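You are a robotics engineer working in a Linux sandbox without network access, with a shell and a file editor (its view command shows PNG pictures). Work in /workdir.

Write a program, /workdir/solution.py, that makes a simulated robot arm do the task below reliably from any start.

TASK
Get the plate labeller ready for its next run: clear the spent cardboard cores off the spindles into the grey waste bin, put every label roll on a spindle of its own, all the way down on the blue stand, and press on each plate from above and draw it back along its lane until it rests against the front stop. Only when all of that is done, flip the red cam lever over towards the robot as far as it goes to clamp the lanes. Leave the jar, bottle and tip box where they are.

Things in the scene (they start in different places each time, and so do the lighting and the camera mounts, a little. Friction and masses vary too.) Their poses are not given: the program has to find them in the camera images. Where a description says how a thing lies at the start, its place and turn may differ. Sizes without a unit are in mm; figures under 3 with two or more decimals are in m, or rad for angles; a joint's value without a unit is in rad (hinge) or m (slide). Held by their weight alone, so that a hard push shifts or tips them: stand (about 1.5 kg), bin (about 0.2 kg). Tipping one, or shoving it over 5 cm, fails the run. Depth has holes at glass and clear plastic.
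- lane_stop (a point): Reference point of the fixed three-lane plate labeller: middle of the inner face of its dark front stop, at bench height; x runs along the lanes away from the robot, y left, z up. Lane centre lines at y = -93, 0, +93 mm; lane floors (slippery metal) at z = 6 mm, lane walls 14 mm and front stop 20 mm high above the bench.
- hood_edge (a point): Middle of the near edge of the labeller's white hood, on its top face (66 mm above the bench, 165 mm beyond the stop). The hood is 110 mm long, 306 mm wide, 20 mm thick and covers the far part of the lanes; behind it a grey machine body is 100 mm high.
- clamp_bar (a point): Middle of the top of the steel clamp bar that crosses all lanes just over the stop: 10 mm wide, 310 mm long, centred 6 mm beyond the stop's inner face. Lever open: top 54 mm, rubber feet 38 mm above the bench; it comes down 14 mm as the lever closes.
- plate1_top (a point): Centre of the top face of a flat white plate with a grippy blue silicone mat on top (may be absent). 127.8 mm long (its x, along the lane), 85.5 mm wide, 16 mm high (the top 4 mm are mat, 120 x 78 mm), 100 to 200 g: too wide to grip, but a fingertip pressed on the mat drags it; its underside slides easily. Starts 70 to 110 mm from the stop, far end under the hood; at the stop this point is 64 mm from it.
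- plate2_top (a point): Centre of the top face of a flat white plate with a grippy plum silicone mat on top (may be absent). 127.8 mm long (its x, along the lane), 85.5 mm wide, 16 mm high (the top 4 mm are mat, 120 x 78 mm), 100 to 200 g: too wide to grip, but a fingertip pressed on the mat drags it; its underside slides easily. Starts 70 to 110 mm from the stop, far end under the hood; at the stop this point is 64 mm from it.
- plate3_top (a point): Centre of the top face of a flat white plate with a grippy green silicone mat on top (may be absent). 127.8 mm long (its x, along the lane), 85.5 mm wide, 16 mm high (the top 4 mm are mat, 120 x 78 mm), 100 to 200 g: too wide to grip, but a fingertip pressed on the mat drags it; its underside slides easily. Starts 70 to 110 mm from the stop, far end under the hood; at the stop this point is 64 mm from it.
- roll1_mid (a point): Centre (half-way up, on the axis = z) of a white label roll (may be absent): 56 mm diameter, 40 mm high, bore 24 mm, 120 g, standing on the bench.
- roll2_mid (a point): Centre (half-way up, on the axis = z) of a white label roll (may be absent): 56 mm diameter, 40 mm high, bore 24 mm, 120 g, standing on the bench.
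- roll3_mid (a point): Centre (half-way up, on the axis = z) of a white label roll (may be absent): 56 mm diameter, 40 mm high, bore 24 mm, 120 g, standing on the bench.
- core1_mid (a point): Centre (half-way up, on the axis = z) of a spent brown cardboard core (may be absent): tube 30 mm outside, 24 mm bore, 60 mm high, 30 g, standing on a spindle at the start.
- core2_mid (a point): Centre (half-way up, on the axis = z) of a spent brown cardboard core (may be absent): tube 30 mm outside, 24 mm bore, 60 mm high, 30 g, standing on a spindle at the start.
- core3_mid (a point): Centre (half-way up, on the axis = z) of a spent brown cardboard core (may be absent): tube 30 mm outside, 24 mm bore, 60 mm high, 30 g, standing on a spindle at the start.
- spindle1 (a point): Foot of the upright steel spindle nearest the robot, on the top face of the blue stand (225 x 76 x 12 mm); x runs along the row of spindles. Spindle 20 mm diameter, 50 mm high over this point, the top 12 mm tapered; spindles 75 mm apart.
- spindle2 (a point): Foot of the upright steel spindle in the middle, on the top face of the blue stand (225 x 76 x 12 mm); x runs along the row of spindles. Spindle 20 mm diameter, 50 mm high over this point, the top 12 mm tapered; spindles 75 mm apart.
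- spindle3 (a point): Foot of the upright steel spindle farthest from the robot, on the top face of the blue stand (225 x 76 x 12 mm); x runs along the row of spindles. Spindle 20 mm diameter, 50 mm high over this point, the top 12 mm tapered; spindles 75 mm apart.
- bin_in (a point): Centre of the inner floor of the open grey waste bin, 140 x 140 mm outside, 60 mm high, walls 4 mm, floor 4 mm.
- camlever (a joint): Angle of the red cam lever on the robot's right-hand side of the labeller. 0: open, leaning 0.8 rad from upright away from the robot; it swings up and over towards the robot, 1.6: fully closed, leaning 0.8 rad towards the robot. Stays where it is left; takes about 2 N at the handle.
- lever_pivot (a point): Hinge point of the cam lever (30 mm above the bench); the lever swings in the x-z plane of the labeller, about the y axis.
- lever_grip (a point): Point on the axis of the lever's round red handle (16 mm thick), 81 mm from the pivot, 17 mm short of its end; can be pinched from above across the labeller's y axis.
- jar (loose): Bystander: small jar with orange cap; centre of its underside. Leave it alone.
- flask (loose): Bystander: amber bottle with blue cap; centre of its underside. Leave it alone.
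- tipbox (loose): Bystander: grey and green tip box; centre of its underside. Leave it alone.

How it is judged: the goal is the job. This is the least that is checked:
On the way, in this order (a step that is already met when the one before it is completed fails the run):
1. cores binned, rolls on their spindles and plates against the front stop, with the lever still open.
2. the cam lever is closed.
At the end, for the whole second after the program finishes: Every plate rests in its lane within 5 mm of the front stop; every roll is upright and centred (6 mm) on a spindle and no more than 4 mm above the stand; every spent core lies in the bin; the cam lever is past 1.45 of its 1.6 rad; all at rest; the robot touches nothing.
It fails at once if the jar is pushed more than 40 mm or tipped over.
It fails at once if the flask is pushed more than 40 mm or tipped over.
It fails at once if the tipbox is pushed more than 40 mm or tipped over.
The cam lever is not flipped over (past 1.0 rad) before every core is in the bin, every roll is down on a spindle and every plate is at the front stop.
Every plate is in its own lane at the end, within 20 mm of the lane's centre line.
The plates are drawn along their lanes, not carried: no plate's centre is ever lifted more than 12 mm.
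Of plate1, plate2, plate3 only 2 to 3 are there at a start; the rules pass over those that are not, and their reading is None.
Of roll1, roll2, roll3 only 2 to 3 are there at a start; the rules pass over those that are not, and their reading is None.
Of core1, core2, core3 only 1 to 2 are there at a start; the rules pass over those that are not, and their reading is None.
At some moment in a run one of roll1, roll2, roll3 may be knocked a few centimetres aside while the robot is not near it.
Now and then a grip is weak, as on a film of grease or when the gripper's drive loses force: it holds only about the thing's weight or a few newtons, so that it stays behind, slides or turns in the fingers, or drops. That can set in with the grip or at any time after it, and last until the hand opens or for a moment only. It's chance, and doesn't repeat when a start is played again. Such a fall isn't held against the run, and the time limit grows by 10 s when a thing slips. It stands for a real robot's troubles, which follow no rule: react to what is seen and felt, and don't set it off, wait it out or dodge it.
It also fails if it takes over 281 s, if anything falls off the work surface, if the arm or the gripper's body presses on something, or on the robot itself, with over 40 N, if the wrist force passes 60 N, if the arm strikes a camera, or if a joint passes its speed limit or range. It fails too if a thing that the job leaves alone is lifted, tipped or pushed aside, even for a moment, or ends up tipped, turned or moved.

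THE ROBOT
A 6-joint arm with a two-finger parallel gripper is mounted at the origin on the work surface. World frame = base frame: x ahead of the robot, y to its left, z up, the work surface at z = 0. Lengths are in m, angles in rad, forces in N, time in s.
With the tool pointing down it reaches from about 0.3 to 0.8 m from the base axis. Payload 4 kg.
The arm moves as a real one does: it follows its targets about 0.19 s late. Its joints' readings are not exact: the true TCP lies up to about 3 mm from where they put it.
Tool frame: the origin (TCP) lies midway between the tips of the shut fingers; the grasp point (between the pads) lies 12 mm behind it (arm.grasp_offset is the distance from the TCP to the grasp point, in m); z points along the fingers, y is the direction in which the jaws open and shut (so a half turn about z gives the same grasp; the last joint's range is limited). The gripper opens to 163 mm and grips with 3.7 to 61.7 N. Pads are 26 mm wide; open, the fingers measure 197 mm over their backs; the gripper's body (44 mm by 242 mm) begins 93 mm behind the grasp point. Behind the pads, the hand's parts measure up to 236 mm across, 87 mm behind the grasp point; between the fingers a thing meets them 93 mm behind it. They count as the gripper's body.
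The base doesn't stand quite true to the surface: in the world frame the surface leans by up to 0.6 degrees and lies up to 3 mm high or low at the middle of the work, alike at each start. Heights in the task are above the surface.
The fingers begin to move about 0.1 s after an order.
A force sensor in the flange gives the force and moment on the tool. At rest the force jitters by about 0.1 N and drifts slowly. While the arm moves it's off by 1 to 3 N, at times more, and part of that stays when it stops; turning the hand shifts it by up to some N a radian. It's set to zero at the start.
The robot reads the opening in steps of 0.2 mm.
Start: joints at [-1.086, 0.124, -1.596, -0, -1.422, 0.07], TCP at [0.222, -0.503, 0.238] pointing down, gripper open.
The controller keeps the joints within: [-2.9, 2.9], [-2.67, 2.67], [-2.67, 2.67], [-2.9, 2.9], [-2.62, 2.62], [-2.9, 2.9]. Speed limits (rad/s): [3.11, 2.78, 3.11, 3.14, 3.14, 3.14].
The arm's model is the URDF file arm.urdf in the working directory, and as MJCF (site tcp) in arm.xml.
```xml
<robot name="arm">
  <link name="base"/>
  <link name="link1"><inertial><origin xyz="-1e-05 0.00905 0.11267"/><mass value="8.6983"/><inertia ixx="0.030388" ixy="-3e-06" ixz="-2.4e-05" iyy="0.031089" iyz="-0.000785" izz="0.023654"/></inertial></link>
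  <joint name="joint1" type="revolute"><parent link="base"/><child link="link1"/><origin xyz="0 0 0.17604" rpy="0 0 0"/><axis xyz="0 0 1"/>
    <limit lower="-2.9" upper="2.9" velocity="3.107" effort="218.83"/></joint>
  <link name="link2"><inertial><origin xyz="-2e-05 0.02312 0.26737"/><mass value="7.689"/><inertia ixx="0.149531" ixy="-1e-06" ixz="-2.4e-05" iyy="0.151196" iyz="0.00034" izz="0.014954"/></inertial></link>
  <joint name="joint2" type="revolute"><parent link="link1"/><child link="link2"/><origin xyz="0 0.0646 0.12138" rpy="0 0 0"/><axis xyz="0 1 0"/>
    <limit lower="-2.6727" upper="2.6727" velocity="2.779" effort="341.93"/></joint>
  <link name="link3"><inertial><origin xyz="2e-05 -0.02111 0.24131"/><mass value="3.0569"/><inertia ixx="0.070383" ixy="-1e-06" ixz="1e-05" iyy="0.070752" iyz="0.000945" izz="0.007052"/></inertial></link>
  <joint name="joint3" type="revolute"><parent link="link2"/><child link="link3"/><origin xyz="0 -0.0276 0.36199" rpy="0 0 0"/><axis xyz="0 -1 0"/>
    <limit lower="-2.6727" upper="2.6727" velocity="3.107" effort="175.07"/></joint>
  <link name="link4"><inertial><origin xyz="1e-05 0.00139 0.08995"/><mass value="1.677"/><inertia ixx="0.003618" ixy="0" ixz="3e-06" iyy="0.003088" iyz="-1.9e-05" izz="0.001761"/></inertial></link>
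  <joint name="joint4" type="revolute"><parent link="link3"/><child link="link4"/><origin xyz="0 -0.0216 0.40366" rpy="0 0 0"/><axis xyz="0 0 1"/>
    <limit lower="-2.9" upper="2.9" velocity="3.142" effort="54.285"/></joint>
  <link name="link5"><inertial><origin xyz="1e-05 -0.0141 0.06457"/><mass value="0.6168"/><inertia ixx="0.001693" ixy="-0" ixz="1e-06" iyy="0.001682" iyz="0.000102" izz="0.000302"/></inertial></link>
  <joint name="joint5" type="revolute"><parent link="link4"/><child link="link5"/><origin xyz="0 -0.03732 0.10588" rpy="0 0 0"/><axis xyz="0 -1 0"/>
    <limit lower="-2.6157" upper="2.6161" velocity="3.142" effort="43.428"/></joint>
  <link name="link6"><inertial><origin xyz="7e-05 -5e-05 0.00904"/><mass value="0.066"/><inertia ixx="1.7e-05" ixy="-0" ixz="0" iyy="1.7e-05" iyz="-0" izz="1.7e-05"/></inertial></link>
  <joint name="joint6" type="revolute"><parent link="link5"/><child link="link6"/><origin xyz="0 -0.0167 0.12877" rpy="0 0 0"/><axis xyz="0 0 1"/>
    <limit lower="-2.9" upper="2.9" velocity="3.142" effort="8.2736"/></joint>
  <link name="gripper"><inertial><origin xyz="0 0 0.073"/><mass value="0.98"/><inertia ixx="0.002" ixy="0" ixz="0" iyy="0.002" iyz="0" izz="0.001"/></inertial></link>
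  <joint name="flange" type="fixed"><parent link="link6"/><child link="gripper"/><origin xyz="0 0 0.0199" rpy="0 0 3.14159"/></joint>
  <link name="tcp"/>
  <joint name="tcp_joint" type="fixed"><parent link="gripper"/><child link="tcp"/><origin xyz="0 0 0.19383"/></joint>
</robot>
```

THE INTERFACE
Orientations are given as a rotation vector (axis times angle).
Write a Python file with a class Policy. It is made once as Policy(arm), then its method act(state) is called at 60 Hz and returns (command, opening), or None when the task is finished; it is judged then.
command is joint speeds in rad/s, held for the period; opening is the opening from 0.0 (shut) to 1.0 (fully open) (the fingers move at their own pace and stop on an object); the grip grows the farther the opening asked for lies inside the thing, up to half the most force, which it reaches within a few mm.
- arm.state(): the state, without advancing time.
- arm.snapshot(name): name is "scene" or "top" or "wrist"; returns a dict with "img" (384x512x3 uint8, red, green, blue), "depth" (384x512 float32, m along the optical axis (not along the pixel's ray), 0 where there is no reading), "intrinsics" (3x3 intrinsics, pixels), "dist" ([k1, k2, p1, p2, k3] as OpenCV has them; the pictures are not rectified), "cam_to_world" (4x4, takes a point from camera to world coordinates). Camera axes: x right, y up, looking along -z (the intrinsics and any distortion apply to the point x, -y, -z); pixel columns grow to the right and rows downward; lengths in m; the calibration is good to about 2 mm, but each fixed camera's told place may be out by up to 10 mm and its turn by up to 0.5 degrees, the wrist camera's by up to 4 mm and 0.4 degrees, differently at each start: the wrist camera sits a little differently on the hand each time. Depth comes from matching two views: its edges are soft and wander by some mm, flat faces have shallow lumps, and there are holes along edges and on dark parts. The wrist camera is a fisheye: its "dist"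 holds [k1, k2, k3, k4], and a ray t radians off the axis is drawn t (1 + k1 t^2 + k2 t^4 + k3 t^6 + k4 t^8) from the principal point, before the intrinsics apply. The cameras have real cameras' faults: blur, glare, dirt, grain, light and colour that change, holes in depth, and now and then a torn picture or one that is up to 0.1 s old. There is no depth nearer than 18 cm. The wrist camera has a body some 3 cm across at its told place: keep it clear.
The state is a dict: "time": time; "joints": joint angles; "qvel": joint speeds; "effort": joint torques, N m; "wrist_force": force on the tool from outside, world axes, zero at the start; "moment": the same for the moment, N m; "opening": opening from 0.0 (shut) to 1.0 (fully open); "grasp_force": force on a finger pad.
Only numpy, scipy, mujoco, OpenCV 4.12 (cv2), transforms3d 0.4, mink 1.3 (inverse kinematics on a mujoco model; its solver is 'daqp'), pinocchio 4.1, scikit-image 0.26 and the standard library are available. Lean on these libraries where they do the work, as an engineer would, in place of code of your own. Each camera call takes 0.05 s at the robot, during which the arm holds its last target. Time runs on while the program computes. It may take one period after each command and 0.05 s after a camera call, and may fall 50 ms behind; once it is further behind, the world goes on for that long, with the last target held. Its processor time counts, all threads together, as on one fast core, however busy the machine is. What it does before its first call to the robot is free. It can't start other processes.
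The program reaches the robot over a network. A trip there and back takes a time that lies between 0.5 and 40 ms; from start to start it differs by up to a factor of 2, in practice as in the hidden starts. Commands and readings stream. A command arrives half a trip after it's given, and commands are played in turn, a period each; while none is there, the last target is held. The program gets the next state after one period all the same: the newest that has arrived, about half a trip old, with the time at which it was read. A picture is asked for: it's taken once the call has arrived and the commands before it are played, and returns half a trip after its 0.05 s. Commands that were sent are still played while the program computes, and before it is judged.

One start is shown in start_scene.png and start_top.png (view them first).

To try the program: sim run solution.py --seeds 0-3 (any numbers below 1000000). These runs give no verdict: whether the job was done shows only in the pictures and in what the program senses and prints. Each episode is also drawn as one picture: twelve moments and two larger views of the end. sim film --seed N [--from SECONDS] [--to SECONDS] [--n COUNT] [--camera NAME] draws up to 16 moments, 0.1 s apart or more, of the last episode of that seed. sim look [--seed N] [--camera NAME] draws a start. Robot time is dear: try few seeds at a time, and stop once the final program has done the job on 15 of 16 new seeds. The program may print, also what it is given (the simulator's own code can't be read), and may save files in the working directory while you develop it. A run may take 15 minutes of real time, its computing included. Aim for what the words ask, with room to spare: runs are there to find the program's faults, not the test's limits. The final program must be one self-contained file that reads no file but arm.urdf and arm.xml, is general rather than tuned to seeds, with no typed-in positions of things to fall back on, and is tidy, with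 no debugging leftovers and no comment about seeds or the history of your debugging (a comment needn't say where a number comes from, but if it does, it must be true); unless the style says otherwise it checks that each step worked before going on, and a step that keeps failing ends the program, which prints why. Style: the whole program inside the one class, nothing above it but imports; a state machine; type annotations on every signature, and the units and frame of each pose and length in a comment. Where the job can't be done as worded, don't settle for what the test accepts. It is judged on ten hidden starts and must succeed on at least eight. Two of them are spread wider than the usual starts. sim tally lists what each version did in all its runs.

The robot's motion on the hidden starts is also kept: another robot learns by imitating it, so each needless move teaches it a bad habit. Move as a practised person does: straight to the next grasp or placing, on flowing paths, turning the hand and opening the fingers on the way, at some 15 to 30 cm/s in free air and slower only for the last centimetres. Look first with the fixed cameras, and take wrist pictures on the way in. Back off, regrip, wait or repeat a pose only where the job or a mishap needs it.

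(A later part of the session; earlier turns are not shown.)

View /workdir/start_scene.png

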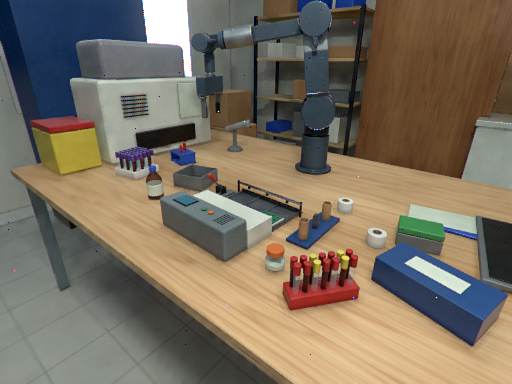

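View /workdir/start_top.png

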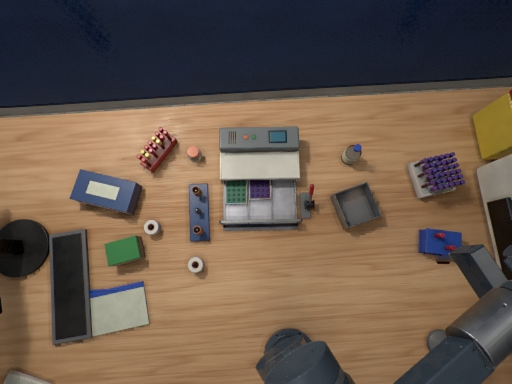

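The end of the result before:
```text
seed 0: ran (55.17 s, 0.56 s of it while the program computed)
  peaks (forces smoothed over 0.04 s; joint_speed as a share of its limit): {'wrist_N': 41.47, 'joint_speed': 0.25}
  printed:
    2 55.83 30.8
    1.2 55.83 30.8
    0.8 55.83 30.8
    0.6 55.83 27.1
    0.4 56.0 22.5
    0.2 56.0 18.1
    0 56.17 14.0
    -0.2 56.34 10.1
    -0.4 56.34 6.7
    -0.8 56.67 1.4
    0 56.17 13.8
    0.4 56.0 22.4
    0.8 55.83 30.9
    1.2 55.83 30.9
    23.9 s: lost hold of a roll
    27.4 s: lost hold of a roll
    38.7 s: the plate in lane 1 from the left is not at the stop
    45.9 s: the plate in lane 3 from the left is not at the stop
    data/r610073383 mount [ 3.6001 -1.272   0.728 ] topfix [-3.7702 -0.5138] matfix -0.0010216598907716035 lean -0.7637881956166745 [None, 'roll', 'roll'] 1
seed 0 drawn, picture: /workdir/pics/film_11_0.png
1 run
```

```bash
cd /workdir; tail -n +12 data/r610073383.txt; python dev/plot.py data/r610073383.pkl 19 55
```

View /workdir/pics/a.png

View /workdir/pics/film_11_0.png

```text
0.00      gap 0.093 0.1050000000000001
0.00      gap 0.0 None
0.00      gap -0.093 0.10200000000000009
0.00 == _pull_core [None, 'core', None] [('roll', [0.678, 0.25]), ('roll', [0.514, 0.368])] {0.093: 0.105, -0.093: 0.102} 0.8
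3.27   shot 2 wrist hand [ 0.4448  0.0842  0.1604 -0.2218] drift [0.0046 0.0107 0.0013 0.0159]
3.27      match ['stand'] [ 0.4922  0.2146  0.0024 -0.0248] play [0.003  0.0015 0.     0.02  ] 0.62 0.62
3.84   shot 3 wrist hand [ 0.4887  0.2034  0.1384 -0.0382] drift [0.0023 0.0061 0.0034 0.0081]
3.84      match ['stand'] [ 0.4923  0.2163  0.0023 -0.025 ] play [0.0015 0.0015 0.     0.02  ] 0.73 0.73
4.17   shot 4 wrist hand [ 0.4946  0.2157  0.1074 -0.0218] drift [0.     0.0002 0.0048 0.0003]
4.17      match ['stand'] [ 0.4922  0.2167  0.0023 -0.0245] play [0.0015 0.0015 0.     0.02  ] 0.64 0.65
5.78 == _bin_core [None, None, None] [('roll', [0.675, 0.249]), ('roll', [0.51, 0.368])] {0.093: 0.105, -0.093: 0.102} 0.8
7.77   shot 5 wrist hand [ 0.5142 -0.2252  0.1215 -0.0222] drift [0.0005 0.0108 0.0002 0.    ]
7.77      match ['bin'] [ 0.5225 -0.3427  0.0003 -0.1157] play [0. 0. 0. 0.] 0.54 0.71
8.98   shot 6 top hand [ 0.5222 -0.3687  0.0716 -0.0163] drift [0. 0. 0. 0.]
8.98      match ['roll'] [0.6753 0.2484 0.0027 0.    ] play [0.002 0.    0.    0.   ] 0.81 0.89
8.98      match ['roll'] [0.5112 0.3688 0.0031 0.    ] play [0.002 0.002 0.    0.   ] 0.84 0.9
9.48   shot 7 wrist hand [ 0.5192 -0.3672  0.0858 -0.0168] drift [0.0003 0.0002 0.0057 0.    ]
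9.48      inbin 0.3038130381303813
9.48 == _pick [None, None, None] [('roll', [0.675, 0.249]), ('roll', [0.51, 0.368])] {0.093: 0.105, -0.093: 0.102} 0.8
11.70   shot 8 wrist hand [ 0.6397  0.1103  0.1195 -0.0219] drift [0.0026 0.0105 0.0003 0.0001]
11.70      match ['roll'] [ 0.6768  0.2484  0.004  -0.0232] play [0.0015 0.0015 0.     0.    ] 0.83 0.85
12.28   shot 9 wrist hand [ 0.6732  0.238   0.1097 -0.0206] drift [0.0014 0.0057 0.0028 0.0004]
12.28      match ['roll'] [ 0.6762  0.2495  0.0032 -0.0232] play [0.     0.0015 0.     0.    ] 0.68 0.69
12.62   shot 10 wrist hand [ 0.6782  0.2488  0.0794 -0.0241] drift [0.0004 0.0003 0.0043 0.0002]
12.62      match ['roll'] [ 0.6764  0.2497  0.003  -0.0232] play [0.     0.0015 0.     0.    ] 0.9 0.91
18.20 == _mount_roll [None, None, None] [('roll', [0.51, 0.368])] {0.093: 0.105, -0.093: 0.102} 0.8
18.58   shot 11 wrist hand [ 0.6677  0.2472  0.0732 -0.0236] drift [0.0035 0.001  0.007  0.    ]
18.58      match ['stand'] [ 0.5199  0.1788  0.0014 -0.0632] play [0.066 0.054 0.    0.08 ] 0.03 0.03
20.27   shot 12 top hand [ 0.5669  0.2149  0.0264 -0.0231] drift [0. 0. 0. 0.]
20.93   shot 13 wrist hand [ 0.5675  0.2152  0.0706 -0.0231] drift [0.0007 0.0003 0.0071 0.    ]
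20.93      match ['stand'] [ 0.4916  0.2172  0.0017 -0.0291] play [0.003  0.0015 0.     0.04  ] 0.38 0.38
20.93 == _pick [None, None, 'roll'] [('roll', [0.51, 0.368])] {0.093: 0.105, -0.093: 0.102} 0.8
21.40   shot 14 wrist hand [ 0.5587  0.2392  0.11   -0.0263] drift [0.0028 0.0072 0.0009 0.0004]
21.40      match ['roll'] [ 0.51    0.3677  0.0033 -0.0236] play [0.0165 0.0465 0.     0.    ] 0.16 0.16
21.98   shot 15 wrist hand [ 0.5144  0.3579  0.1099 -0.0195] drift [0.0024 0.0052 0.0024 0.0005]
21.98      match ['roll'] [ 0.5091  0.3684  0.0027 -0.0236] play [0.     0.0015 0.     0.    ] 0.91 0.92
22.33   shot 16 wrist hand [ 0.5116  0.3677  0.0753 -0.0246] drift [0.0005 0.0002 0.0051 0.0002]
22.33      match ['roll'] [ 0.5089  0.3686  0.0027 -0.0236] play [0. 0. 0. 0.] 0.88 0.89
23.69 == _mount_roll [None, None, 'roll'] [] {0.093: 0.105, -0.093: 0.102} 0.8
23.91 FAILED lost hold of a roll
23.91 == _search [None, None, 'roll'] [] {0.093: 0.105, -0.093: 0.102} 0.8
24.88   shot 17 wrist hand [ 0.5053  0.3235  0.1399 -0.0231] drift [0.0002 0.0002 0.0014 0.0001]
24.88      match ['stand'] [ 0.4906  0.2184  0.0012 -0.0254] play [0.003  0.0015 0.     0.02  ] 0.47 0.48
24.88      match ['roll'] [0.5068 0.3681 0.0029 0.    ] play [0.    0.002 0.    0.   ] 0.49 0.5
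24.88 == _pick [None, None, 'roll'] [('roll', [0.507, 0.368])] {0.093: 0.105, -0.093: 0.102} 0.8
24.94   shot 18 wrist hand [ 0.5045  0.3227  0.14   -0.0233] drift [0.0009 0.0008 0.0008 0.0002]
24.94      match ['roll'] [ 0.5075  0.3677  0.0029 -0.0239] play [0.0015 0.0015 0.     0.    ] 0.78 0.82
25.52   shot 19 wrist hand [ 0.5075  0.3589  0.1123 -0.0238] drift [0.0001 0.0045 0.0057 0.001 ]
25.52      match ['roll'] [ 0.507   0.368   0.0027 -0.0239] play [0. 0. 0. 0.] 0.75 0.77
25.86   shot 20 wrist hand [ 0.509   0.3687  0.0792 -0.0242] drift [0.0001 0.     0.0046 0.0001]
25.86      match ['roll'] [ 0.5074  0.3681  0.0026 -0.0239] play [0. 0. 0. 0.] 0.85 0.87
27.23 == _mount_roll [None, None, 'roll'] [] {0.093: 0.105, -0.093: 0.102} 0.8
27.44 FAILED lost hold of a roll
27.44 == _search [None, None, 'roll'] [] {0.093: 0.105, -0.093: 0.102} 0.8
28.41   shot 21 wrist hand [ 0.5034  0.3192  0.1399 -0.0235] drift [0.0002 0.0002 0.0014 0.0001]
28.41      match ['stand'] [ 0.4907  0.2185  0.0013 -0.0265] play [0.003  0.0015 0.     0.02  ] 0.49 0.5
28.41      match ['roll'] [0.5049 0.3673 0.0029 0.    ] play [0.    0.002 0.    0.   ] 0.71 0.74
28.41 == _pick [None, None, 'roll'] [('roll', [0.505, 0.367])] {0.093: 0.105, -0.093: 0.102} 0.8
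28.49   shot 22 wrist hand [ 0.5025  0.3183  0.14   -0.0237] drift [0.0009 0.0008 0.0004 0.0002]
28.49      match ['roll'] [ 0.505   0.3674  0.0029 -0.0243] play [0. 0. 0. 0.] 0.77 0.79
29.06   shot 23 wrist hand [ 0.5056  0.3574  0.1133 -0.0245] drift [0.0001 0.0048 0.0055 0.0008]
29.06      match ['roll'] [ 0.5048  0.3672  0.0027 -0.0243] play [0. 0. 0. 0.] 0.8 0.81
29.39   shot 24 wrist hand [ 0.507   0.3681  0.08   -0.0248] drift [0.0001 0.     0.0046 0.0001]
29.39      match ['roll'] [ 0.505   0.3679  0.0027 -0.0243] play [0.     0.0015 0.     0.    ] 0.61 0.64
30.76 == _mount_roll [None, None, 'roll'] [] {0.093: 0.105, -0.093: 0.102} 0.8
31.26   shot 25 wrist hand [ 0.5035  0.3345  0.0829 -0.0189] drift [0.001  0.0088 0.0038 0.0002]
31.26      match ['stand'] [ 0.4901  0.2184  0.001  -0.0149] play [0.003  0.0015 0.     0.04  ] 0.42 0.42
32.94   shot 26 top hand [ 0.491   0.2175  0.0271 -0.0239] drift [0. 0. 0. 0.]
33.61   shot 27 wrist hand [ 0.4916  0.2178  0.0726 -0.0238] drift [0.0005 0.0003 0.0069 0.    ]
33.61      match ['stand'] [ 0.4904  0.2175  0.0016 -0.0236] play [0.003  0.0015 0.     0.02  ] 0.54 0.54
33.61 == _draw_plate [None, 'roll', 'roll'] [] {0.093: 0.105, -0.093: 0.102} 0.8
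34.36   shot 28 wrist hand [ 0.5561  0.1449  0.1196 -0.0503] drift [0.0072 0.0082 0.0006 0.0031]
34.36      match ['labeller'] [ 0.5008 -0.0404 -0.001  -0.0897] play [0.0025 0.0125 0.     0.03  ] 0.45 0.46
34.94   shot 29 wrist hand [ 0.6431  0.0462  0.1207 -0.0886] drift [0.0035 0.0046 0.0024 0.002 ]
34.94      match ['labeller'] [ 0.5019 -0.0332 -0.0002 -0.0927] play [0.0025 0.01   0.     0.03  ] 0.35 0.35
35.28   shot 30 wrist hand [ 0.6509  0.0396  0.0909 -0.088 ] drift [0.0001 0.     0.0046 0.    ]
35.28      match ['labeller'] [ 0.5021 -0.0314 -0.0002 -0.0955] play [0.0025 0.0125 0.     0.03  ] 0.29 0.29
35.28      gap 0.093 None
35.28      gap -0.093 0.09850000000000009
38.70   shot 31 wrist hand [ 0.5385  0.0513  0.0498 -0.0892] drift [0.0008 0.0002 0.0066 0.    ]
38.70      match ['labeller'] [ 0.5021 -0.0282 -0.0003 -0.092 ] play [0.    0.015 0.    0.015] 0.24 0.25
38.70      gap 0.093 0.0040000000000000105
38.70      gap -0.093 0.10075000000000009
38.70 FAILED the plate in lane 1 from the left is not at the stop
38.70 == _draw_plate [None, 'roll', 'roll'] [] {0.093: 0.004, -0.093: 0.1008} 0.8
41.37   shot 32 wrist hand [ 0.595   0.0457  0.0497 -0.0917] drift [0.001  0.0001 0.0071 0.    ]
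41.37      match ['labeller'] [ 0.5004 -0.0262  0.0002 -0.0947] play [0.0075 0.0325 0.     0.03  ] 0.09 0.1
41.37      gap 0.093 6.938893903907228e-18
41.37      gap -0.093 0.09875000000000009
41.37 == _draw_plate [None, 'roll', 'roll'] [] {-0.093: 0.0988} 0.8
45.90   shot 33 wrist hand [ 0.522  -0.1334  0.0483 -0.0891] drift [0.0008 0.0001 0.0066 0.    ]
45.90      match ['labeller'] [ 0.5039 -0.0184  0.0008 -0.0803] play [0.0025 0.03   0.     0.045 ] 0.15 0.15
45.90      gap -0.093 0.008750000000000015
45.90 FAILED the plate in lane 3 from the left is not at the stop
45.90 == _draw_plate [None, 'roll', 'roll'] [] {-0.093: 0.0088} 0.8
48.67   shot 34 wrist hand [ 0.5764 -0.1376  0.0486 -0.089 ] drift [0.0009 0.0002 0.0071 0.    ]
48.67      match ['labeller'] [ 0.4999 -0.041   0.0009 -0.0965] play [0.01   0.0225 0.     0.03  ] 0.12 0.12
48.67      gap -0.093 -0.0004999999999999935
48.67 == _close_lever [None, 'roll', 'roll'] [] {} 0.8
49.05   shot 35 wrist hand [ 0.5808 -0.1439  0.0912 -0.084 ] drift [0.0013 0.0031 0.0041 0.0004]
49.05      lever True [ 0.55   -0.2367 -0.0006 -0.0892] 0.8
49.62   shot 36 wrist hand [ 0.6102 -0.2321  0.1539 -0.0893] drift [0.0007 0.005  0.0009 0.0007]
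49.62      lever True [ 0.5489 -0.2368 -0.0008 -0.0892] 0.8
49.88   shot 37 wrist hand [ 0.609  -0.241   0.135  -0.0883] drift [0.     0.0002 0.004  0.0004]
49.88      lever True [ 0.5487 -0.2368 -0.0008 -0.0892] 0.8
53.63   shot 38 wrist hand [ 0.491  -0.2321  0.1414 -0.0896] drift [0.0003 0.0001 0.0012 0.    ]
53.63      lever True [ 0.5487 -0.2368 -0.0008 -0.0892] -0.7637881956166745
```

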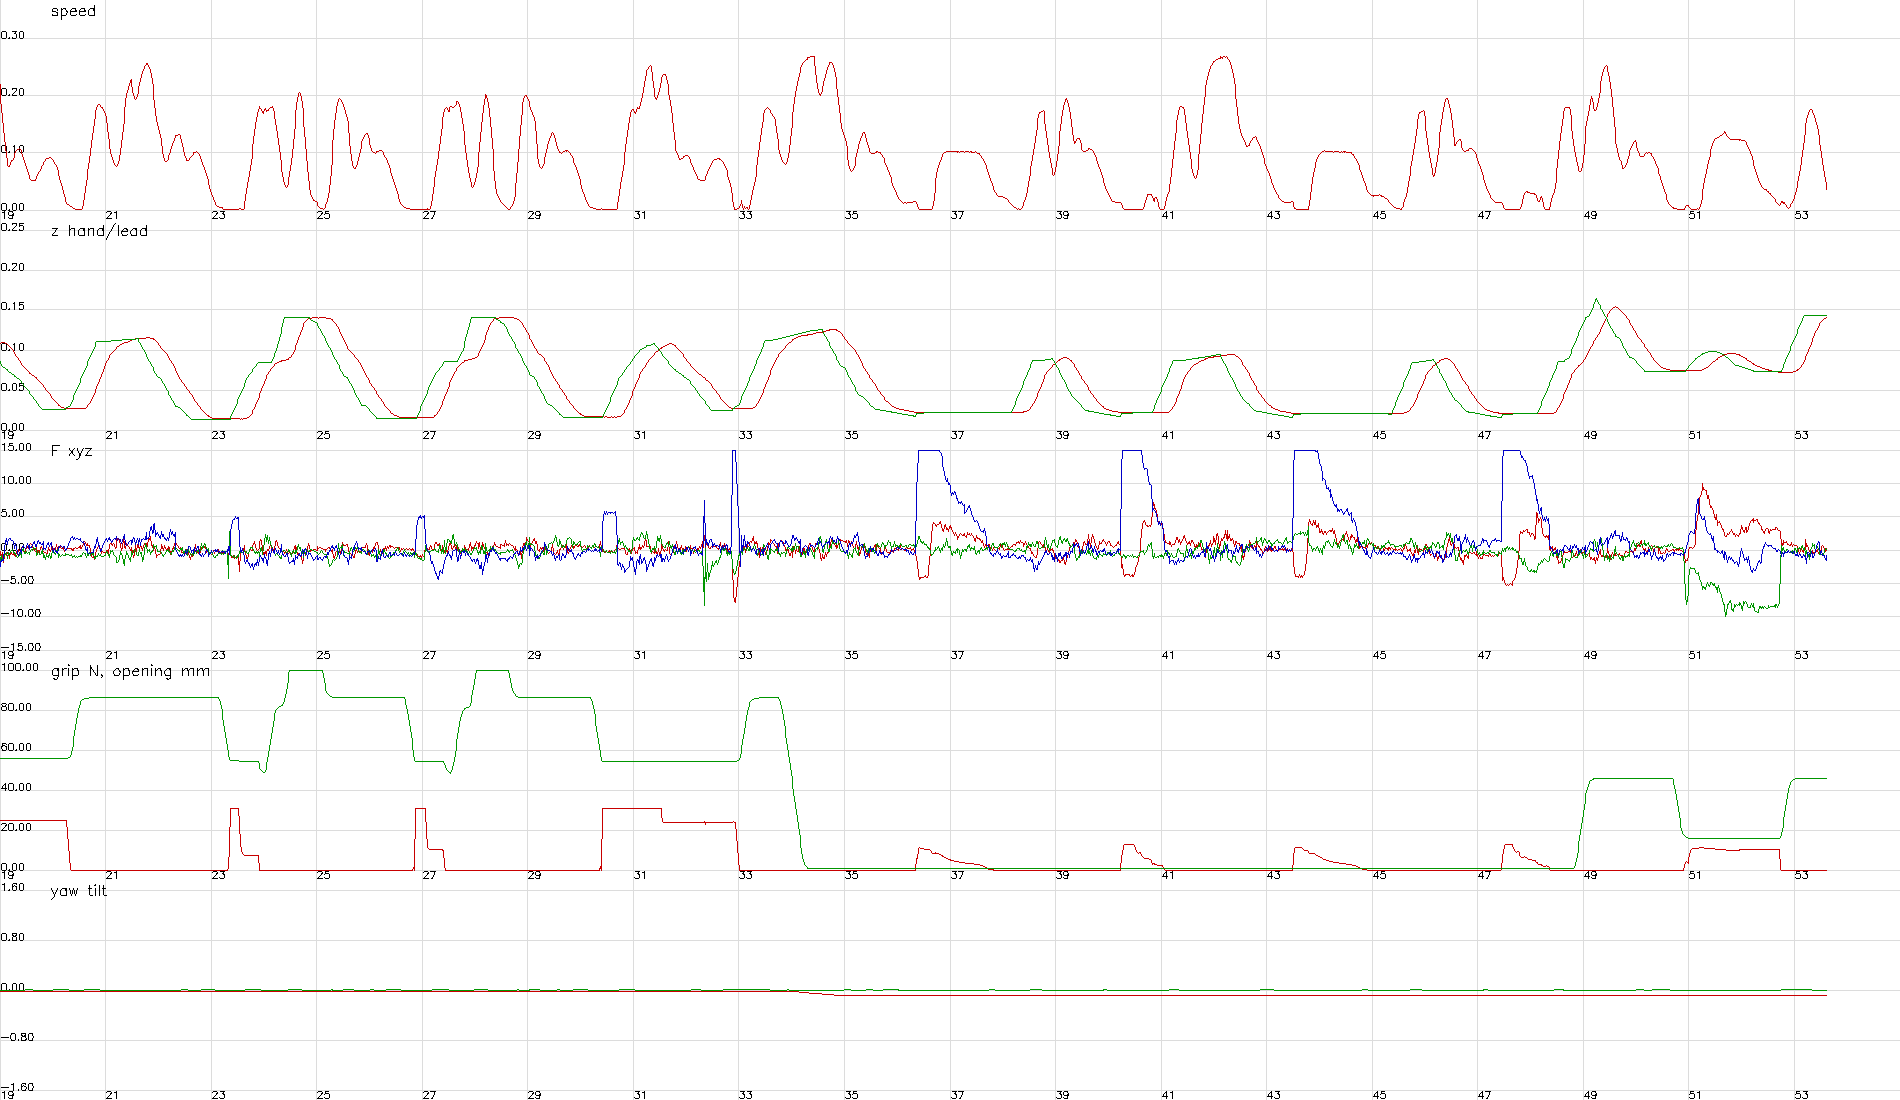

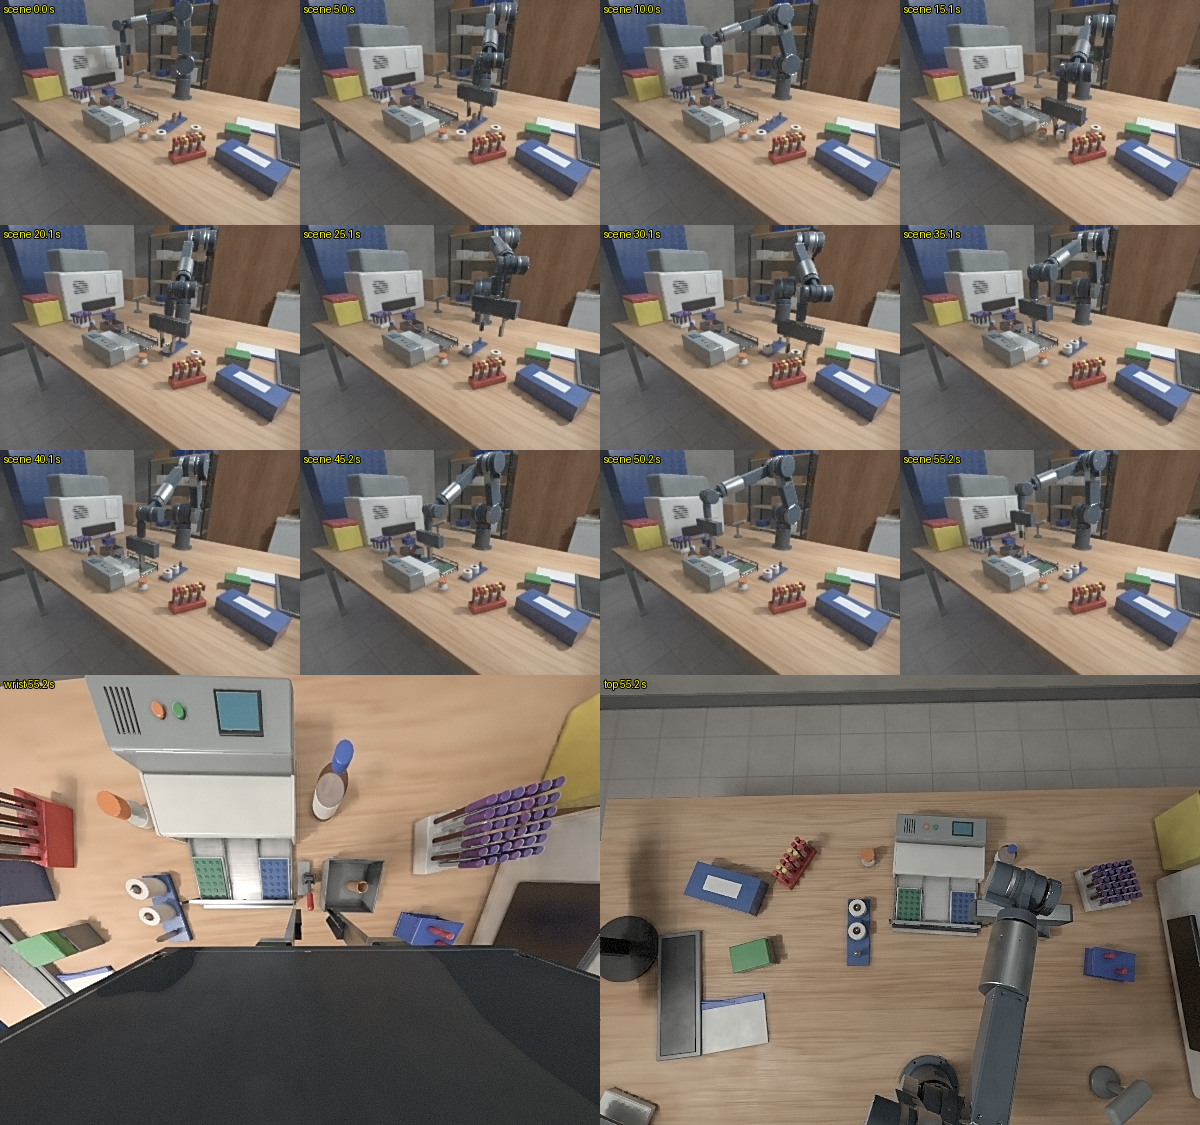

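```bash
cd /workdir; cat > dev/tab.py <<'E'
from u import *
import sys
d=load(sys.argv[1]); L=d['log']; a=list(map(float,sys.argv[3:])); k=int(sys.argv[2])
for t0,t1 in zip(a[::2],a[1::2]):
    print()
    for l in [l for l in L if t0<l[0]['time']<t1][::k]:
        print('%.2f'%l[0]['time'],'lead',(l[1][:3]*1e3).round(1),'hand',(l[2][:3]*1e3).round(2),'F',(l[0]['wrist_force']-l[5]).round(1),'g %.1f o %.1f'%(l[0]['grasp_force'],l[0]['opening']*163))
E
python dev/tab.py data/r610073383.pkl 3 36.1 38.2 40.1 41.1 47.3 48.4 32.7 33.1 23.2 24.0; python - <<'E'
import sys; sys.path.insert(0,'/workdir/dev')
from u import *
for f in ('r610073383','r20001244'):
    d=load(f'/workdir/data/{f}.pkl'); B=np.array([s['bench'] for s in d['shots'] if s['cam']=='wrist']); print(np.median(B,0),B.std(0),d['shots'][1]['bench'])
E
```

```text

36.12 lead [649.9  41.8  19.8] hand [650.29  41.85  25.19] F [0.1 0.5 0.1] g 0.0 o 0.5
36.17 lead [649.9  41.8  19.2] hand [650.4   41.91  24.58] F [0.5 0.7 0.1] g 0.0 o 0.5
36.22 lead [649.9  41.8  18.6] hand [650.46  41.88  23.96] F [ 0.3  0.5 -0.1] g 0.0 o 0.5
36.27 lead [649.9  41.8  18. ] hand [650.44  41.9   23.28] F [-0.1  0.7 -0.3] g 0.0 o 0.5
36.32 lead [649.9  41.8  17.4] hand [650.37  41.88  22.54] F [ 0.2  0.7 -0.5] g 0.0 o 0.5
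36.37 lead [648.7  42.   20.9] hand [650.34  41.87  21.86] F [-1.3  0.8  9.2] g 5.8 o 0.5
36.42 lead [643.7  42.5  21. ] hand [650.41  41.84  21.78] F [-4.5  2.1 21.6] g 11.2 o 0.5
36.47 lead [638.7  42.9  21.1] hand [650.43  41.87  21.8 ] F [-4.1  1.3 20.8] g 10.7 o 0.5
36.52 lead [633.7  43.4  21.3] hand [650.42  41.87  21.8 ] F [-4.   0.8 20.3] g 10.5 o 0.5
36.57 lead [628.8  43.8  21.4] hand [650.43  41.87  21.81] F [-4.1  0.6 20. ] g 10.2 o 0.5
36.62 lead [623.8  44.2  21.5] hand [650.41  41.88  21.8 ] F [-1.8  0.2 20.1] g 10.2 o 0.5
36.67 lead [618.8  44.7  21.7] hand [650.3   41.91  21.82] F [ 3.5 -0.6 16. ] g 8.4 o 0.5
36.72 lead [613.8  45.1  21.8] hand [648.85  42.09  21.82] F [ 3.9 -0.1 16.2] g 8.5 o 0.5
36.77 lead [608.8  45.6  21.9] hand [645.58  42.34  21.8 ] F [ 3.8  0.2 16.2] g 8.3 o 0.5
36.82 lead [603.9  46.   21.9] hand [641.43  42.68  21.8 ] F [ 4.3 -0.4 14.6] g 7.6 o 0.5
36.87 lead [598.9  46.5  22. ] hand [636.71  43.07  21.77] F [ 2.9 -0.1 12.7] g 6.8 o 0.5
36.92 lead [593.9  46.9  22.1] hand [631.67  43.47  21.77] F [ 3.8  0.7 10.9] g 6.0 o 0.5
36.97 lead [588.9  47.4  22.1] hand [626.54  43.89  21.74] F [2.7 0.4 9.9] g 5.4 o 0.5
37.02 lead [583.9  47.8  22.1] hand [621.42  44.32  21.73] F [3.7 0.5 9. ] g 5.0 o 0.5
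37.07 lead [579.   48.3  22.2] hand [616.31  44.75  21.71] F [ 2.6 -0.2  8.3] g 4.6 o 0.5
37.12 lead [574.   48.7  22.2] hand [611.24  45.18  21.7 ] F [2.4 0.1 7.8] g 4.3 o 0.5
37.17 lead [569.   49.1  22.2] hand [606.16  45.62  21.68] F [1.9 0.  6.9] g 4.0 o 0.5
37.22 lead [564.   49.6  22.2] hand [601.09  46.08  21.66] F [ 2.4 -0.7  7.3] g 3.8 o 0.5
37.27 lead [559.   50.   22.2] hand [596.04  46.51  21.65] F [2.5 0.1 6.8] g 3.6 o 0.5
37.32 lead [554.1  50.5  22.2] hand [590.97  46.95  21.63] F [ 1.9 -0.2  5.8] g 3.4 o 0.5
37.37 lead [550.3  50.8  22.2] hand [585.92  47.39  21.62] F [2.5 0.8 6.7] g 3.2 o 0.5
37.42 lead [549.1  50.9  22.2] hand [580.88  47.84  21.59] F [2.5 0.4 5.3] g 3.1 o 0.5
37.47 lead [547.8  51.   22.2] hand [575.84  48.27  21.58] F [1.5 0.5 4.3] g 3.0 o 0.5
37.52 lead [546.6  51.2  22.2] hand [570.84  48.71  21.56] F [ 1.7 -0.3  4.2] g 2.8 o 0.5
37.57 lead [545.3  51.3  22.1] hand [565.95  49.13  21.53] F [ 1.6 -0.   3.3] g 2.5 o 0.5
37.62 lead [544.1  51.4  22.1] hand [561.38  49.5   21.53] F [ 1.4 -0.1  2.8] g 2.2 o 0.5
37.67 lead [542.9  51.5  22.1] hand [557.25  49.82  21.52] F [0.8 0.1 2.7] g 1.4 o 0.5
37.72 lead [541.6  51.6  22. ] hand [553.7   50.07  21.54] F [0.6 0.  0.7] g 0.7 o 0.5
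37.77 lead [540.4  51.7  22. ] hand [550.91  50.29  21.56] F [ 0.1 -0.1 -0.6] g 0.1 o 0.5
37.82 lead [540.3  51.7  21.9] hand [548.75  50.48  21.58] F [ 0.2  1.  -1. ] g 0.0 o 0.5
37.87 lead [540.3  51.7  21.8] hand [547.16  50.63  21.62] F [-0.1  0.4 -0.6] g 0.0 o 0.5
37.92 lead [540.3  51.7  21.8] hand [545.9   50.77  21.71] F [ 0.2  0.6 -0.5] g 0.0 o 0.5
37.97 lead [540.3  51.7  21.7] hand [544.74  50.91  21.77] F [ 0.4  0.8 -1.3] g 0.0 o 0.5
38.02 lead [540.3  51.7  21.6] hand [543.61  51.01  21.81] F [ 0.1  0.9 -0.9] g 0.0 o 0.5
38.07 lead [540.3  51.7  21.6] hand [542.63  51.12  21.87] F [ 0.1  1.1 -0.9] g 0.0 o 0.5
38.12 lead [540.3  51.7  21.5] hand [541.85  51.17  21.93] F [ 0.1  0.2 -1.1] g 0.0 o 0.5
38.17 lead [540.3  51.7  21.4] hand [541.32  51.23  21.98] F [ 0.5  0.1 -0.9] g 0.0 o 0.5

40.12 lead [599.6  46.3  17.8] hand [600.04  46.38  23.26] F [ 0.5 -0.9 -0.3] g 0.0 o 0.5
40.17 lead [599.6  46.3  17.2] hand [600.13  46.39  22.61] F [ 1.2 -0.2  0. ] g 0.0 o 0.5
40.22 lead [599.6  46.3  16.6] hand [600.21  46.39  21.99] F [ 0.8 -0.5  0. ] g 0.0 o 0.5
40.27 lead [599.4  46.5  20.7] hand [600.3   46.41  21.6 ] F [-2.2 -1.1 17.2] g 8.4 o 0.5
40.32 lead [598.1  46.6  20.8] hand [600.29  46.39  21.55] F [-3.9 -1.3 25.4] g 12.7 o 0.5
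40.37 lead [596.9  46.7  21. ] hand [600.28  46.4   21.54] F [-3.7 -0.8 25.7] g 12.7 o 0.5
40.42 lead [595.7  46.8  21.1] hand [600.3   46.39  21.56] F [-3.9 -0.8 25.6] g 12.7 o 0.5
40.47 lead [594.4  46.9  21.3] hand [600.29  46.4   21.55] F [-3.7 -0.7 25.5] g 12.7 o 0.5
40.52 lead [593.2  47.   21.4] hand [600.3   46.41  21.58] F [-2.9 -1.  22.4] g 11.1 o 0.5
40.57 lead [591.9  47.1  21.5] hand [600.29  46.37  21.59] F [-1.5 -0.9 17. ] g 8.5 o 0.5
40.62 lead [590.7  47.2  21.6] hand [600.26  46.39  21.58] F [ 1.2 -0.3 17.1] g 8.6 o 0.5
40.67 lead [589.4  47.3  21.7] hand [600.17  46.38  21.6 ] F [ 4.1 -0.  12.5] g 6.2 o 0.5
40.72 lead [588.2  47.5  21.8] hand [599.32  46.28  21.61] F [ 3.7 -0.3 12.2] g 6.0 o 0.5
40.77 lead [586.9  47.6  21.8] hand [597.98  46.09  21.59] F [ 3.5  0.8 10.7] g 5.5 o 0.5
40.82 lead [585.7  47.7  21.8] hand [596.64  45.91  21.6 ] F [3.8 1.1 9.7] g 5.0 o 0.5
40.87 lead [596.1  45.8  27. ] hand [595.81  45.75  21.62] F [ 6.7 -0.5  5.9] g 3.2 o 0.5
40.92 lead [596.1  45.8  35.1] hand [594.73  45.59  21.6 ] F [ 5.9 -1.2  5.3] g 2.7 o 0.5
40.97 lead [596.1  45.8  43.3] hand [594.38  45.56  21.61] F [ 4.  -0.8  4.3] g 2.2 o 0.5
41.02 lead [596.1  45.8  51.4] hand [594.4   45.56  21.62] F [ 4.1 -1.   4.3] g 2.1 o 0.5
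41.07 lead [596.1  45.8  59.5] hand [594.32  45.56  21.64] F [ 1.9 -0.6  0.3] g 0.2 o 0.5

47.32 lead [ 585.4 -139.2   16.7] hand [ 585.79 -139.25   22.22] F [-0.8 -0.4  1.4] g 0.0 o 0.5
47.37 lead [ 585.4 -139.2   16.1] hand [ 585.92 -139.27   21.57] F [-0.6 -0.9  1.4] g 0.0 o 0.5
47.42 lead [ 585.4 -139.2   15.5] hand [ 585.97 -139.28   20.94] F [-0.4 -0.5  1.5] g 0.0 o 0.5
47.47 lead [ 584.4 -139.1   19.4] hand [ 586.02 -139.27   20.37] F [-4.6  0.3 13.3] g 6.4 o 0.5
47.52 lead [ 581.9 -138.9   19.5] hand [ 586.08 -139.29   20.31] F [-5.1  0.2 26.8] g 13.0 o 0.5
47.57 lead [ 580.6 -138.8   19.7] hand [ 586.07 -139.29   20.3 ] F [-5.2  0.6 26.6] g 12.8 o 0.5
47.62 lead [ 579.4 -138.7   19.8] hand [ 586.07 -139.29   20.29] F [-5.1  0.1 26.6] g 12.8 o 0.5
47.67 lead [ 578.1 -138.6   20. ] hand [ 586.06 -139.31   20.29] F [-4.9  0.1 25.7] g 12.4 o 0.5
47.72 lead [ 576.9 -138.5   20.1] hand [ 586.07 -139.3    20.34] F [-4.   0.1 19.2] g 9.1 o 0.5
47.77 lead [ 575.6 -138.3   20.2] hand [ 586.04 -139.28   20.32] F [-1.  -0.5 19.4] g 9.2 o 0.5
47.82 lead [ 574.4 -138.2   20.3] hand [ 585.97 -139.27   20.37] F [ 2.8 -1.2 14.8] g 6.9 o 0.5
47.87 lead [ 573.2 -138.1   20.4] hand [ 585.01 -139.14   20.36] F [ 2.9 -2.2 13.8] g 6.4 o 0.5
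47.92 lead [ 571.9 -138.    20.4] hand [ 583.45 -138.86   20.35] F [ 3.  -2.5 12.9] g 6.2 o 0.5
47.97 lead [ 570.7 -137.9   20.5] hand [ 581.91 -138.6    20.35] F [ 2.6 -3.  11.5] g 5.4 o 0.5
48.02 lead [ 569.4 -137.8   20.5] hand [ 580.46 -138.37   20.37] F [ 2.5 -3.  11. ] g 5.1 o 0.5
48.07 lead [ 568.2 -137.7   20.5] hand [ 579.05 -138.12   20.34] F [ 2.1 -3.4  9.8] g 4.7 o 0.5
48.12 lead [ 566.9 -137.6   20.5] hand [ 577.8  -137.89   20.37] F [ 5.6 -3.3  7.5] g 3.9 o 0.5
48.17 lead [ 577.3 -137.8   25.8] hand [ 577.06 -137.75   20.39] F [ 4.4 -2.2  5.5] g 2.5 o 0.5
48.22 lead [ 577.3 -137.8   33.9] hand [ 575.91 -137.54   20.37] F [ 4.1 -1.6  5.5] g 2.5 o 0.5
48.27 lead [ 577.3 -137.8   42. ] hand [ 575.59 -137.5    20.39] F [ 2.  -1.3  4.9] g 2.0 o 0.5
48.32 lead [ 577.3 -137.8   50.2] hand [ 575.59 -137.49   20.39] F [ 1.9 -1.7  4.4] g 1.9 o 0.5
48.37 lead [ 577.3 -137.8   58.3] hand [ 575.57 -137.5    20.43] F [ 0.3 -1.   0.9] g 0.2 o 0.5

32.71 lead [491.2 217.8  24.7] hand [491.27 217.7   35.95] F [ 0.5 -0.   0.1] g 23.7 o 54.3
32.76 lead [491.2 217.8  24.7] hand [491.07 217.6   32.27] F [ 0.1 -0.5  0.9] g 23.7 o 54.3
32.81 lead [491.2 217.8  24.7] hand [490.89 217.51  29.33] F [ 0.  -0.4 -0.3] g 23.7 o 54.3
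32.86 lead [491.2 217.8  24.7] hand [490.81 217.46  27.29] F [-0.4 -0.2  1.4] g 23.7 o 54.3
32.91 lead [491.  217.5  27.1] hand [491.01 217.52  27.13] F [-7.5 -3.5 45.3] g 23.9 o 54.3
33.01 lead [491.  217.5  32.4] hand [490.86 217.49  26.75] F [-1.7 -0.4  1.6] g 0.0 o 55.2
33.06 lead [491.  217.5  40.4] hand [491.27 217.7   26.61] F [0.5 0.2 1.8] g 0.0 o 61.0

23.21 lead [509.  368.6  12.7] hand [509.44 368.78  13.94] F [-0.3 -0.4 -0.4] g 0.0 o 79.3
23.26 lead [509.  368.6  12.7] hand [509.48 368.83  13.9 ] F [-0.3 -0.5 -0.3] g 0.0 o 70.9
23.31 lead [509.  368.6  12.7] hand [509.5  368.82  13.87] F [-0.3 -0.2 -0.4] g 0.0 o 61.5
23.36 lead [509.  368.6  12.7] hand [509.48 368.83  13.82] F [-0.8 -0.2  1.7] g 30.9 o 55.0
23.41 lead [509.  368.6  20.6] hand [509.49 368.85  13.81] F [-1.2 -1.   4.3] g 30.8 o 55.0
23.46 lead [509.  368.6  28.5] hand [509.5  368.84  13.81] F [-1.1 -1.1  5. ] g 30.8 o 55.0
23.51 lead [509.  368.6  36.4] hand [509.5  368.84  13.82] F [-1.  -1.1  4.8] g 30.8 o 55.0
23.56 lead [509.  368.6  44.3] hand [509.44 368.81  13.73] F [-0.1 -0.4 -0.2] g 13.3 o 54.5
23.61 lead [509.  368.6  52.2] hand [509.46 368.83  13.75] F [-0.1 -0.2 -0.4] g 7.7 o 54.5
23.66 lead [509.  368.6  60.1] hand [508.89 368.35  14.08] F [-0.2 -0.3 -2. ] g 7.2 o 54.5
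23.71 lead [509.  368.6  67.3] hand [507.61 367.3   15.79] F [-0.7 -0.6 -2.1] g 7.2 o 54.5
23.76 lead [507.5 355.9  71.9] hand [506.47 366.36  19.39] F [-0.   0.4 -2.3] g 7.2 o 54.5
23.81 lead [506.1 343.3  76.5] hand [505.96 365.95  25.1 ] F [ 0.8  0.1 -2.9] g 7.2 o 54.5
23.86 lead [504.7 330.7  81. ] hand [506.3  366.22  32.76] F [ 0.2 -0.3 -2.3] g 7.2 o 54.5
23.91 lead [503.8 322.2  84.1] hand [507.14 366.91  41.53] F [ 0.3 -0.7 -1.2] g 0.0 o 52.6
23.96 lead [503.8 322.2  84.1] hand [507.7  367.26  50.34] F [ 1.5  0.4 -1.3] g 0.0 o 49.6
[ 0.0044  0.0106 -0.0026] [0.0025 0.0013 0.0023] [ 0.0038  0.0079 -0.0016]
[ 0.0038  0.0065 -0.002 ] [0.0023 0.0016 0.0013] [ 0.0035  0.0139 -0.0115]
```

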